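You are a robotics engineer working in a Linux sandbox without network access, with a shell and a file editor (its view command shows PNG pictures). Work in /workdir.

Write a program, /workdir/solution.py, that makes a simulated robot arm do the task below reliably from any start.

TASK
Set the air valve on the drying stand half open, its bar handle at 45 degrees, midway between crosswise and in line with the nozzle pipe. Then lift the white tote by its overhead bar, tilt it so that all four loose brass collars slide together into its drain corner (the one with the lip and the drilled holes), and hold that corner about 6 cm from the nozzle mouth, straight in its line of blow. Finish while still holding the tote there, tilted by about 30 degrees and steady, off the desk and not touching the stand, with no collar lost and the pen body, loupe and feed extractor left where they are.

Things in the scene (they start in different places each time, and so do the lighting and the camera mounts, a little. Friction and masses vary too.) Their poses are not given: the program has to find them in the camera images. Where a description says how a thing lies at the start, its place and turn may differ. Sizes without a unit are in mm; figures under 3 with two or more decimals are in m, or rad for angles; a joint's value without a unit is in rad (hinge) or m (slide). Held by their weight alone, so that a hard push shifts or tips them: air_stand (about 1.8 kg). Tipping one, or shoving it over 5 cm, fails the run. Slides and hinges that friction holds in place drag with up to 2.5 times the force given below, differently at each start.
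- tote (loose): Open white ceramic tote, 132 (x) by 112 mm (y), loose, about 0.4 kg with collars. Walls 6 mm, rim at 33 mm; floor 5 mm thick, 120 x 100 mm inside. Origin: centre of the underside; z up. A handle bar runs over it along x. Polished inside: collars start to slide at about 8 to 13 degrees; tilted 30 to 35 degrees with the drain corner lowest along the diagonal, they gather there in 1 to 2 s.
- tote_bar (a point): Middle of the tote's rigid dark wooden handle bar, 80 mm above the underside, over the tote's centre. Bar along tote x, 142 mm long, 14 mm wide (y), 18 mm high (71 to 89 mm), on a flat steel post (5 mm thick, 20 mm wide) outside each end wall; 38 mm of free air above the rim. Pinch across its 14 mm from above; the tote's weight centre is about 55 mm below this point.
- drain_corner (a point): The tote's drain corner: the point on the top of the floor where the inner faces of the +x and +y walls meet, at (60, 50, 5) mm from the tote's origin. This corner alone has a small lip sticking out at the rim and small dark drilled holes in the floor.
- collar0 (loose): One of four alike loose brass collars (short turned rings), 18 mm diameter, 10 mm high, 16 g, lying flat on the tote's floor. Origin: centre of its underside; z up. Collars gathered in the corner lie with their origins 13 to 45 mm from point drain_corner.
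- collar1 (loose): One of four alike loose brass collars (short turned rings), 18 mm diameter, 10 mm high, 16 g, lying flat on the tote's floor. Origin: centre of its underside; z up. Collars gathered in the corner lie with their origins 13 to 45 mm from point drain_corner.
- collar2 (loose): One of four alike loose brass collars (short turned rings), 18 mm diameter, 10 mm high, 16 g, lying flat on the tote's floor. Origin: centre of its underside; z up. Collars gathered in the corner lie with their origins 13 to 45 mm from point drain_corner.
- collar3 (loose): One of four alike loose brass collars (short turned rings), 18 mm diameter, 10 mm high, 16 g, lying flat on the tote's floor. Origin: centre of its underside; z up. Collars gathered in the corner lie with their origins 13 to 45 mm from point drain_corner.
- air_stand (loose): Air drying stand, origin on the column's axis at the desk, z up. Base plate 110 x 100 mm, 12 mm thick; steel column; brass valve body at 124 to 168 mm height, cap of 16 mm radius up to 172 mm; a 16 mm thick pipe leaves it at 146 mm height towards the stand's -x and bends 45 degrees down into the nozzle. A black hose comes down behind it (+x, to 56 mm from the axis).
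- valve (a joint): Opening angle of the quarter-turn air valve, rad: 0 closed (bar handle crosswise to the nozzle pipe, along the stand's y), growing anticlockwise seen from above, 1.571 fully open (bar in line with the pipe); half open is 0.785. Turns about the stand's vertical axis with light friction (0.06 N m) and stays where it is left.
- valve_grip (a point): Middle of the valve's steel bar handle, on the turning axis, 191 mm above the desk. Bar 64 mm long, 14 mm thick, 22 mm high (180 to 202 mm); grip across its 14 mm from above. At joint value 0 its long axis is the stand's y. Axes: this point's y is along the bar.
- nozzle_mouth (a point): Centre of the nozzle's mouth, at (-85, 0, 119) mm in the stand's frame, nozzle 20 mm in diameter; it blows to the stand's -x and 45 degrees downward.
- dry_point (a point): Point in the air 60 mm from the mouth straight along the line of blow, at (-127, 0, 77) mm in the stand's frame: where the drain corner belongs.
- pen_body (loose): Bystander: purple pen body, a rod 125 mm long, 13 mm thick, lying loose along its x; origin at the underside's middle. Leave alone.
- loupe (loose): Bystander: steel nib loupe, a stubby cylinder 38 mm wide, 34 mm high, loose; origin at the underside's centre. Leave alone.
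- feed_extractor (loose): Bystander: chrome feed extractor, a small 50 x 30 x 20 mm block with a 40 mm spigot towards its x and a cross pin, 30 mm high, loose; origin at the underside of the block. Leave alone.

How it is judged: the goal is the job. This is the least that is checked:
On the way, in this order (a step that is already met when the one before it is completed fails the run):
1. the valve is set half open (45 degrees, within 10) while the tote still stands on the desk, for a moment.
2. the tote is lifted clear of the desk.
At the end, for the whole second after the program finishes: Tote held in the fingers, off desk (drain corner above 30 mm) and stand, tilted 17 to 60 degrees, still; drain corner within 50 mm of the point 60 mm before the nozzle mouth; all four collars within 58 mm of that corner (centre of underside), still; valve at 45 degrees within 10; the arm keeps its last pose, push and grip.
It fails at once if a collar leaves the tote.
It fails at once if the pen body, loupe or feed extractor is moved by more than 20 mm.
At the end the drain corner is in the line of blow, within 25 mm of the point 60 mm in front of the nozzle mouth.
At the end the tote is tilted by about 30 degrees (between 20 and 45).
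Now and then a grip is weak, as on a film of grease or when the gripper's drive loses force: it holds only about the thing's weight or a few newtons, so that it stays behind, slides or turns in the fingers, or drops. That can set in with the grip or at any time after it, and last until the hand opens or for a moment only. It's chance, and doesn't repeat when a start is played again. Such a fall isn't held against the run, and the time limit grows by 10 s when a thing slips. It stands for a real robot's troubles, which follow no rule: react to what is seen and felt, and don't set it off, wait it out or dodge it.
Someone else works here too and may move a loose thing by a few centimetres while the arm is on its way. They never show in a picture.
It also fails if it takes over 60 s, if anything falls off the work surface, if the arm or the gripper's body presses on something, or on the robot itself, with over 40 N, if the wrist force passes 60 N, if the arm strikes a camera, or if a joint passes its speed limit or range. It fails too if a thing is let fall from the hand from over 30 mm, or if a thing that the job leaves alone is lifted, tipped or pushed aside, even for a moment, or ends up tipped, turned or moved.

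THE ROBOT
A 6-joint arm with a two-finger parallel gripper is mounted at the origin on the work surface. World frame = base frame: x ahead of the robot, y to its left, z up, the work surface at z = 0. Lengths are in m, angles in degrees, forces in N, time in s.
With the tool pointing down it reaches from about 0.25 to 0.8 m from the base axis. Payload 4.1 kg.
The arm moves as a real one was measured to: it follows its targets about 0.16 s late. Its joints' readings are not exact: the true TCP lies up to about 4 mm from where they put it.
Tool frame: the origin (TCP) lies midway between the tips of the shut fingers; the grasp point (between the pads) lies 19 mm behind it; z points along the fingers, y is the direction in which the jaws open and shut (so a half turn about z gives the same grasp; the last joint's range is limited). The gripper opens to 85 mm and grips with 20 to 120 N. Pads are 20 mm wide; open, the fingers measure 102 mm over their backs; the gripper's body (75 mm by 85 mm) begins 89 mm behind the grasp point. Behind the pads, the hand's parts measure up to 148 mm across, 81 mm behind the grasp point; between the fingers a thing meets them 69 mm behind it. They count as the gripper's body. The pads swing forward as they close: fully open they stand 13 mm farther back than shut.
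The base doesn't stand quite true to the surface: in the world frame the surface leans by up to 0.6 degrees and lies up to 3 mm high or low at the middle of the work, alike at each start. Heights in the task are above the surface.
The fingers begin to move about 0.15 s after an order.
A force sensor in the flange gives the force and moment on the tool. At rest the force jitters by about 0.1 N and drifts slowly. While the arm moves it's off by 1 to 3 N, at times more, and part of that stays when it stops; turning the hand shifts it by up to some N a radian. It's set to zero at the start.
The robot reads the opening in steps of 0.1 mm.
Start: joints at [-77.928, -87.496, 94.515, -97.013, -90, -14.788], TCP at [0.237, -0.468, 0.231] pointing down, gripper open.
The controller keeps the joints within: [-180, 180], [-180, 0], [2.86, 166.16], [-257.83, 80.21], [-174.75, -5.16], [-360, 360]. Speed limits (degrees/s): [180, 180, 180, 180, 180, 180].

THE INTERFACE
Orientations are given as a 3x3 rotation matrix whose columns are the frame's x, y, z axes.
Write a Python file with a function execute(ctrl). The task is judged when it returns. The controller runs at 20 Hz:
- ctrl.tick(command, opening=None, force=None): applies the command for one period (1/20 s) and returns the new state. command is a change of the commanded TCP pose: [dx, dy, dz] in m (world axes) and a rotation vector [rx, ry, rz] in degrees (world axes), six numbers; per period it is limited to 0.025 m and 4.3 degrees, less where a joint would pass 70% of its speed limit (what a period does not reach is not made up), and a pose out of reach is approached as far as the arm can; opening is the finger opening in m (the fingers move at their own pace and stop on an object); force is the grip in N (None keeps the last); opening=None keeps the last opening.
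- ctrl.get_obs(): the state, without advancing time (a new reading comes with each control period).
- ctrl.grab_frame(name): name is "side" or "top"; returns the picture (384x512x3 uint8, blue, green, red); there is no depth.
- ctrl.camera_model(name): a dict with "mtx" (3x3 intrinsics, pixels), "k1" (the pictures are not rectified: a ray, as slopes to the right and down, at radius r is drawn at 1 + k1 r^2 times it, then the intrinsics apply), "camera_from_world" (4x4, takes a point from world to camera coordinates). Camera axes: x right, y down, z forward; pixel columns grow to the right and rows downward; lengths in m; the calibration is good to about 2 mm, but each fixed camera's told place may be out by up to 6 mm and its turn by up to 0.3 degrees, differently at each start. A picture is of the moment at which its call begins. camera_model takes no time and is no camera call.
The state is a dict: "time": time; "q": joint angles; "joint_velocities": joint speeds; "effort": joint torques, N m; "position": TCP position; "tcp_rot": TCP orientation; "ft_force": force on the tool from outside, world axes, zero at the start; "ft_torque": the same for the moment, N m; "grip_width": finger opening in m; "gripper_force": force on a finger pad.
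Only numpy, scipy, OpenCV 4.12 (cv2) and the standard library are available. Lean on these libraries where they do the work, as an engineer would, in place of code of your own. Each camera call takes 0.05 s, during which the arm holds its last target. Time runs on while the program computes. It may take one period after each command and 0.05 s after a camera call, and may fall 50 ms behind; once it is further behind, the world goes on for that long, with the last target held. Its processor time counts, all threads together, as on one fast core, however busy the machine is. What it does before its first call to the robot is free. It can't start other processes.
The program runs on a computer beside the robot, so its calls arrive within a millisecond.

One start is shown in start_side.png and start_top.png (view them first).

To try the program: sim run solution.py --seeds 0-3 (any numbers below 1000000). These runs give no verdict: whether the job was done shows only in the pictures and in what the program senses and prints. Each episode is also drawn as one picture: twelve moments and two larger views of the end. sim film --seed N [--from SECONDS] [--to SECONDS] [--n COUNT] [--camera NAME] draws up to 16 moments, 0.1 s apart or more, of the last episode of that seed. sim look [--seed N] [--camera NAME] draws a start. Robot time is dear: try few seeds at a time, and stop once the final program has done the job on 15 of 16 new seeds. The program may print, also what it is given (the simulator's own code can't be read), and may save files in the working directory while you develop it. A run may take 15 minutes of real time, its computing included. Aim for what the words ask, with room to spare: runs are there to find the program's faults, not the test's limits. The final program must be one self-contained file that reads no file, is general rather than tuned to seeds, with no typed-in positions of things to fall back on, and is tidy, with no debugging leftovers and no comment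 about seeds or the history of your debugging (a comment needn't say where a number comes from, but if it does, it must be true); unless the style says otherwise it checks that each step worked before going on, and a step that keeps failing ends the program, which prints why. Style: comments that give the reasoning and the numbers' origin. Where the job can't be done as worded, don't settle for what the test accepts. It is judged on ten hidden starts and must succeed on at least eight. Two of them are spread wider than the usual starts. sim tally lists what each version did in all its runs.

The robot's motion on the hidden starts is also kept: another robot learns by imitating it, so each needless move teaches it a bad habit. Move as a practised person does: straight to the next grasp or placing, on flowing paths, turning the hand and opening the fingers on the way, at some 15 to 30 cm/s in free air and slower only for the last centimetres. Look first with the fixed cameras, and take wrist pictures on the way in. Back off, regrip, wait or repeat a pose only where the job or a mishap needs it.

View /workdir/start_side.png

View /workdir/start_top.png

```bash
cd /workdir; ls -la; sim --help; sim run --help; sim look --help; sim film --help; nproc; python3 -V
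```

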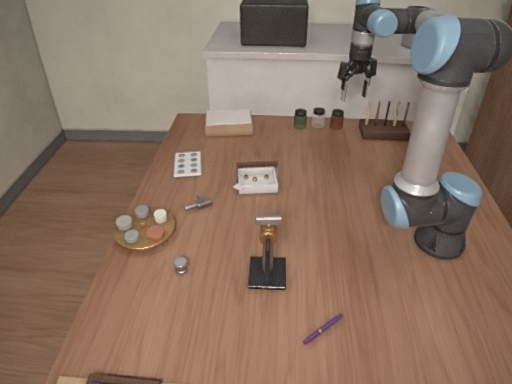

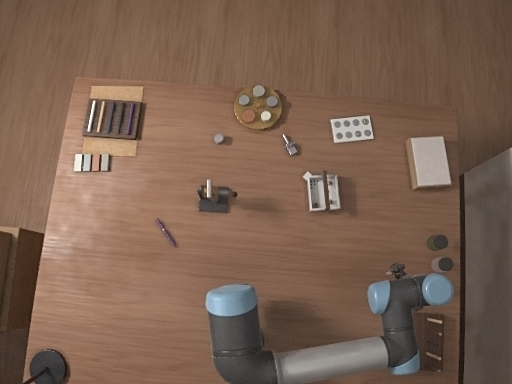

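```text
total 484
drwxr-xr-x  3 agent agent   4096 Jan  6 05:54 .
drwxr-xr-x 23 root  root    4096 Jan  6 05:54 ..
drwxr-xr-x  2 agent agent   4096 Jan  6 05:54 pics
-rw-r--r--  1 agent agent 237429 Jan  1  1970 start_side.png
-rw-r--r--  1 agent agent 242433 Jan  1  1970 start_top.png
usage: sim [-h] {run,look,film,tally} ...

positional arguments:
  {run,look,film,tally}

options:
  -h, --help            show this help message and exit
usage: sim run [-h] [--seeds SEEDS] [--film] program

positional arguments:
  program

options:
  -h, --help     show this help message and exit
  --seeds SEEDS
  --film
usage: sim look [-h] [--seed SEED] [--camera CAMERA]

options:
  -h, --help       show this help message and exit
  --seed SEED
  --camera CAMERA
usage: sim film [-h] [--seed SEED] [--from START] [--to STOP] [--n N]
                [--camera CAMERA]

options:
  -h, --help       show this help message and exit
  --seed SEED
  --from START
  --to STOP
  --n N
  --camera CAMERA
4
Python 3.13.15
```

```bash
cd /workdir; mkdir -p dev data; cat > dev/grab.py <<'E'
import numpy as np, cv2, pickle, os, time
def execute(ctrl):
    d={}
    for n in ('side','top'):
        d[n]=[ctrl.grab_frame(n) for _ in range(2)]
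        d[n+'_m']=ctrl.camera_model(n)
    d['obs']=ctrl.get_obs()
    k=len(os.listdir('/workdir/data'))
    pickle.dump(d,open('/workdir/data/g%03d_%d.pkl'%(k,int(time.time()*1000)%100000),'wb'))
    print(k,d['side_m'],d['top_m'],d['obs'])
E
time sim run dev/grab.py --seeds 0-1; ls data pics; sim look --seed 2; ls pics
```

```text
seed 0: ran (1.5 s)
  peaks (forces smoothed over 0.04 s; joint_speed as a share of its limit): {'wrist_N': 0.02, 'joint_speed': 0.0}
  printed:
    1 {'mtx': array([[391.85999418,   0.        , 251.69314398],
           [  0.        , 391.85999418, 197.08985449],
           [  0.        ,   0.        ,   1.        ]]), 'k1': -0.11078003175797431, 'camera_from_world': array([[-0.99446314, -0.10257514,  0.02283412,  0.5529835 ],
           [-0.07959251,  0.59333519, -0.80101085,  0.17664203],
           [ 0.06861551, -0.79839319, -0.59821419,  1.14862736],
           [ 0.        ,  0.        ,  0.        ,  1.        ]])} {'mtx': array([[422.58181047,   0.        , 260.5990251 ],
           [  0.        , 422.58181047, 185.01317173],
           [  0.        ,   0.        ,   1.        ]]), 'k1': -0.11134418012476699, 'camera_from_world': array([[-0.02021139, -0.99976787, -0.0074632 , -0.03420731],
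           [-0.97553408,  0.02135487, -0.21880867,  0.57873698],
           [ 0.21891725,  0.00285818, -0.97573924,  1.49842682],
           [ 0.        ,  0.        ,  0.        ,  1.        ]])} {'time': 0.2, 'q': array([-77.92890645, -87.49546816,  94.51328442, -97.01252632,
           -90.00021046, -14.78781151]), 'joint_velocities': array([-0.07470155,  0.02793913,  0.02995541,  0.06082762, -0.04320333,
            0.00353388]), 'effort': array([ 3.74348559e-02, -2.48923513e+01, -2.29763830e+01, -2.51900465e+00,
            2.29352166e-02, -4.52787657e-03]), 'position': array([ 0.23718934, -0.46836026,  0.23116503]), 'tcp_rot': array([[ 4.51794957e-01, -8.92121806e-01, -2.28998488e-05],
           [-8.92121801e-01, -4.51794958e-01,  8.95171849e-05],
           [-9.02062688e-05, -2.00139584e-05, -9.99999996e-01]]), 'ft_force': array([-0.21258724, -0.03343606, -0.20952224]), 'ft_torque': array([-0.00092199,  0.00250082, -0.00282072]), 'gripper_force': 0.0, 'grip_width': 0.085408}
seed 1: ran (1.5 s)
  peaks (forces smoothed over 0.04 s; joint_speed as a share of its limit): {'wrist_N': 0.02, 'joint_speed': 0.0}
  printed:
    0 {'mtx': array([[391.85999418,   0.        , 251.69314398],
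           [  0.        , 391.85999418, 197.08985449],
           [  0.        ,   0.        ,   1.        ]]), 'k1': -0.11078003175797431, 'camera_from_world': array([[-0.99724928, -0.07325159, -0.01131732,  0.55728301],
           [-0.03524511,  0.60296241, -0.79699066,  0.14707519],
           [ 0.06520475, -0.79439948, -0.60388558,  1.17247732],
           [ 0.        ,  0.        ,  0.        ,  1.        ]])} {'mtx': array([[422.58181047,   0.        , 260.5990251 ],
           [  0.        , 422.58181047, 185.01317173],
           [  0.        ,   0.        ,   1.        ]]), 'k1': -0.11134418012476699, 'camera_from_world': array([[-0.03469598, -0.99930258, -0.01380388, -0.01089472],
           [-0.9740818 ,  0.03690301, -0.22316542,  0.57284474],
           [ 0.22351919,  0.00570317, -0.97468284,  1.52116571],
           [ 0.        ,  0.        ,  0.        ,  1.        ]])} {'time': 0.2, 'q': array([-77.93165665, -87.49615571,  94.51534707, -97.01527652,
           -89.99883536, -14.78781151]), 'joint_velocities': array([ 0.00811321, -0.01638086, -0.11926897, -0.03338125,  0.00801268,
           -0.02591386]), 'effort': array([ 3.35811985e-02, -2.48890397e+01, -2.29792673e+01, -2.52030456e+00,
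            2.23222831e-02, -3.40325763e-04]), 'position': array([ 0.23717434, -0.46837123,  0.23115831]), 'tcp_rot': array([[ 4.51752136e-01, -8.92143491e-01,  5.59190081e-06],
           [-8.92143489e-01, -4.51752134e-01,  7.10665894e-05],
           [-6.08754420e-05, -3.70932614e-05, -9.99999997e-01]]), 'ft_force': array([-0.07783783, -0.04915483, -0.13975418]), 'ft_torque': array([ 0.00128778, -0.00053877,  0.00217841]), 'gripper_force': 0.0, 'grip_width': 0.085408}
2 run
data:
g000_76117.pkl
g001_76853.pkl

pics:
picture: /workdir/pics/look_1.png
look_1.png

real	0m7.764s
user	0m0.052s
sys	0m0.016s
```

```bash
cd /workdir; rm data/*; cat > dev/grab.py <<'E'
import numpy as np, cv2, pickle, os, time
def execute(ctrl):
    d={}
    for n in ('side','top'):
        d[n]=[ctrl.grab_frame(n) for _ in range(2)]
        d[n+'_m']=ctrl.camera_model(n)
    d['obs']=ctrl.get_obs()
    k='%08d'%int(abs(d['top_m']['camera_from_world'][0,3])*1e8)
    pickle.dump(d,open('/workdir/data/g%s.pkl'%k,'wb'))
    print(k)
E
sim run dev/grab.py --seeds 0-19 > dev/grab.log; python3 - <<'E'
import re,os
t=open('dev/grab.log').read()
for s,k in re.findall(r'seed (\d+):.*?printed:\s+(\d+)',t,re.S): os.rename(f'data/g{k}.pkl',f'data/s{s}.pkl')
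E
ls data
cat > dev/mont.py <<'E'
import pickle,cv2,numpy as np
for n,(x0,y0,x1,y1) in dict(top=(130,100,400,280),side=(130,120,400,340)).items():
    ims=[cv2.resize(pickle.load(open(f'data/s{s}.pkl','rb'))[n][0][y0:y1,x0:x1],None,fx=1.5,fy=1.5,interpolation=cv2.INTER_CUBIC) for s in range(20)]
    cv2.imwrite(f'pics/m_{n}.png',np.vstack([np.hstack(ims[i*4:i*4+4]) for i in range(5)]))
E
python3 dev/mont.py
```

View /workdir/pics/m_top.png

View /workdir/pics/m_side.png

```text
s0.pkl
s1.pkl
s10.pkl
s11.pkl
s12.pkl
s13.pkl
s14.pkl
s15.pkl
s16.pkl
s17.pkl
s18.pkl
s19.pkl
s2.pkl
s3.pkl
s4.pkl
s5.pkl
s6.pkl
s7.pkl
s8.pkl
s9.pkl
```

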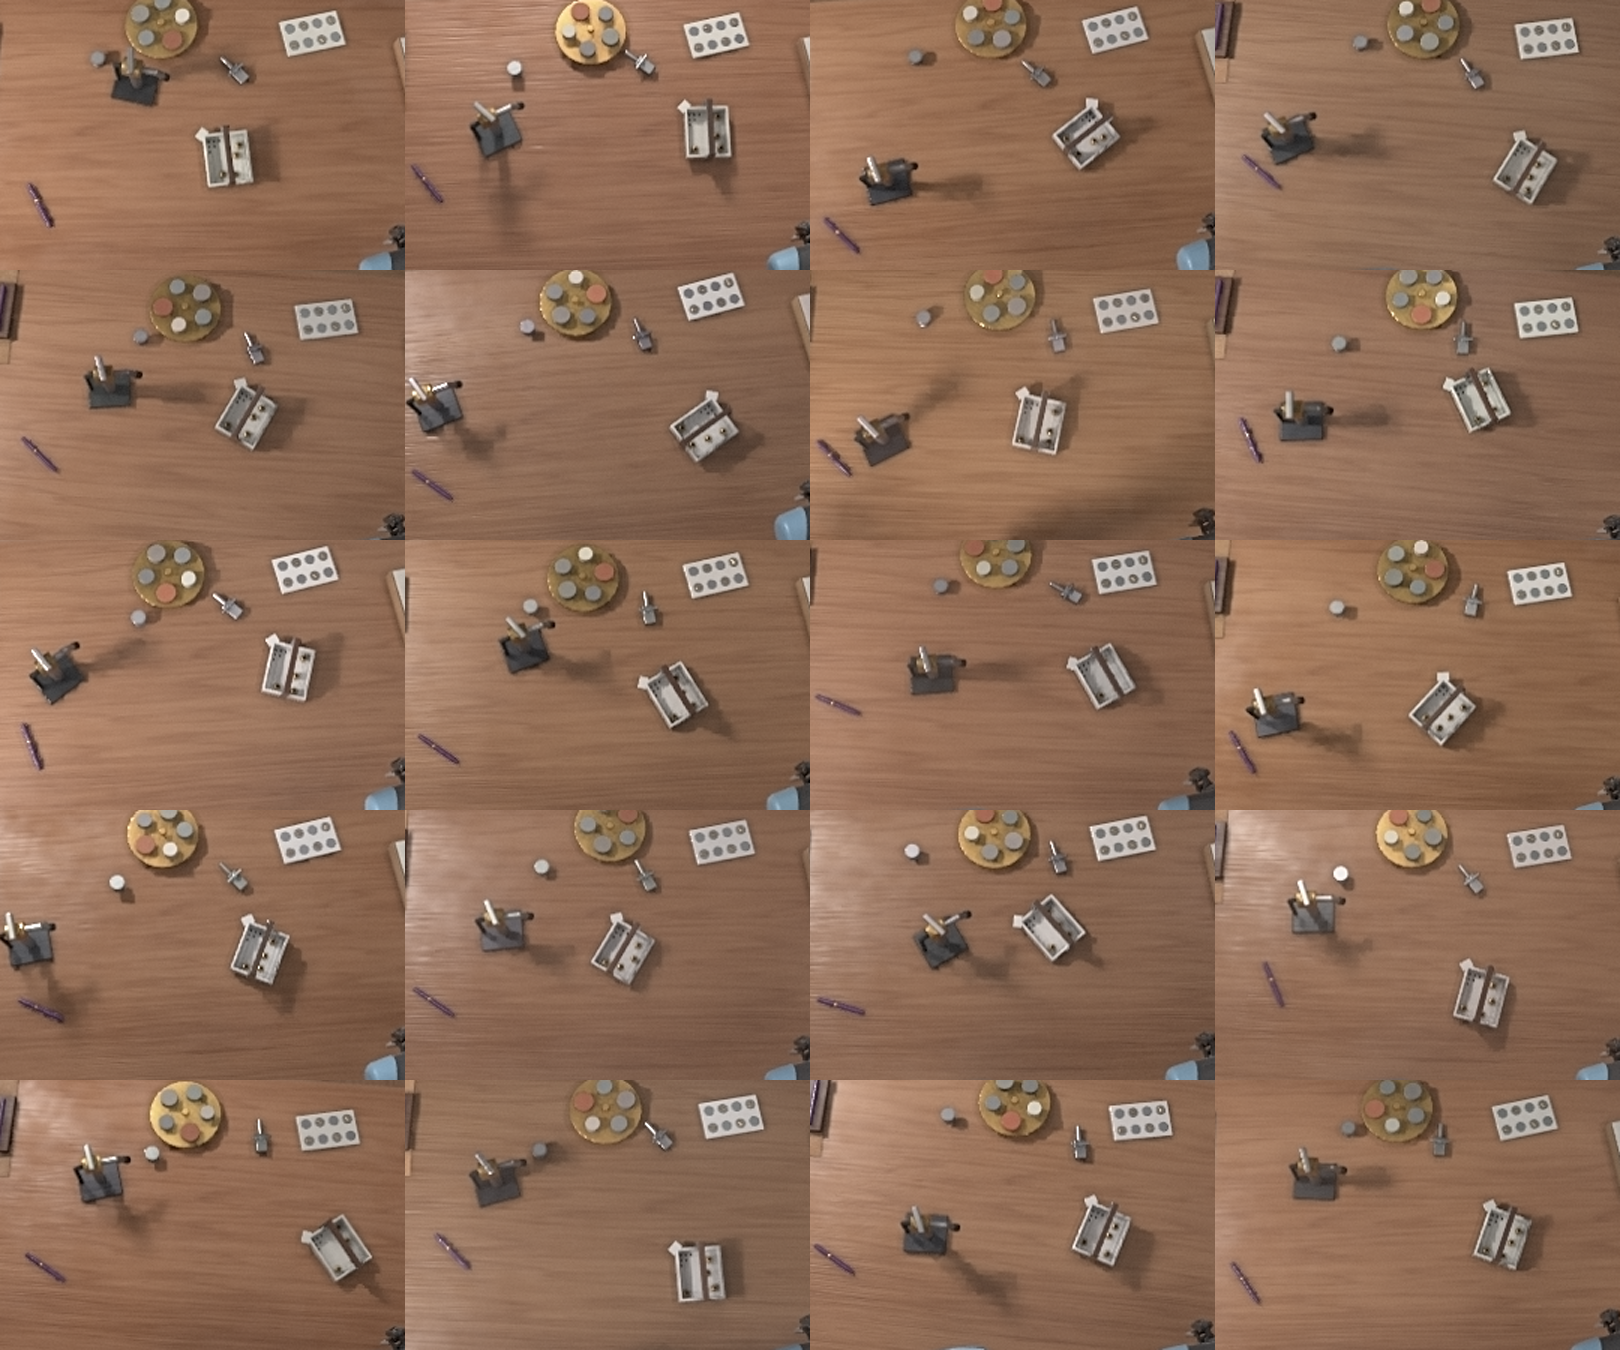

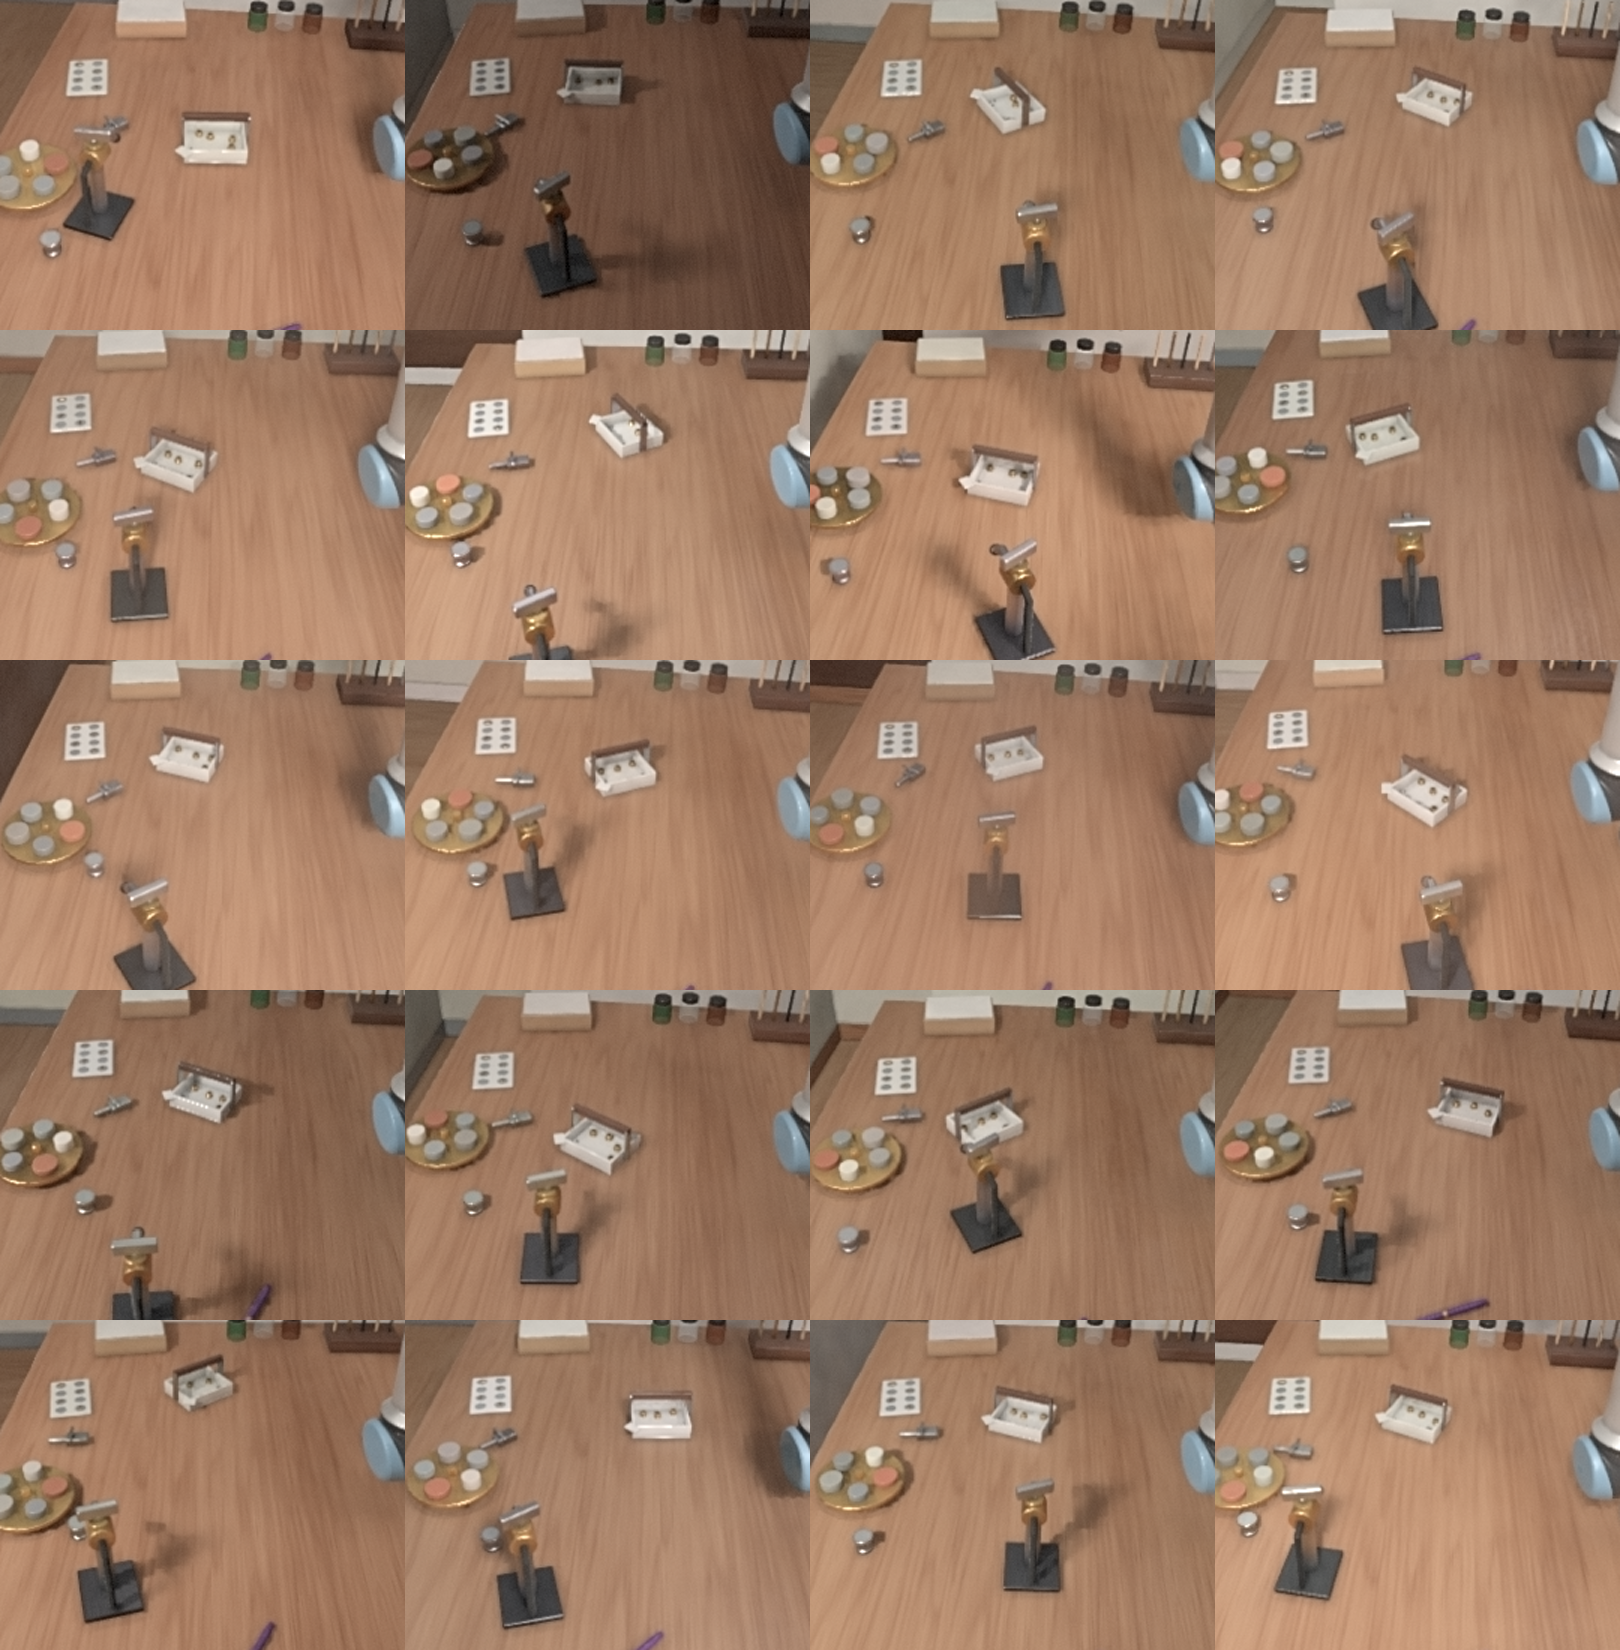

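```bash
cd /workdir; cat > dev/z.py <<'E'
import pickle,cv2,numpy as np
L=lambda s:pickle.load(open(f'data/s{s}.pkl','rb'))
def c(s,n,x,y,h=40):
    d=L(s); im=((d[n][0].astype(float)+d[n][1])/2).astype(np.uint8)
    return cv2.resize(im[y-h:y+h,x-h:x+h],(480,480),interpolation=cv2.INTER_CUBIC)
r1=[c(1,'top',192,185,30),c(7,'top',190,197,30),c(1,'top',332,187,30),c(11,'top',281,213,30)]
r2=[c(6,'side',265,300,50),c(0,'side',196,240,50),c(17,'side',300,184,30),c(11,'side',270,208,30)]
cv2.imwrite('pics/z.png',np.vstack([np.hstack(r1),np.hstack(r2)]))
d=L(0);print(np.std(d['top'][0].astype(float)-d['top'][1]),np.std(d['side'][0].astype(float)-d['side'][1]))
for n in('top','side'):
    print(np.linalg.inv(d[n+'_m']['camera_from_world'])[:3,3])
E
python3 dev/z.py
```

View /workdir/pics/z.png

```text
2.2388582569861084 2.0373377900512457
[ 0.23585479 -0.050841    1.58845122]
[0.48516743 0.86897069 0.81599048]
```

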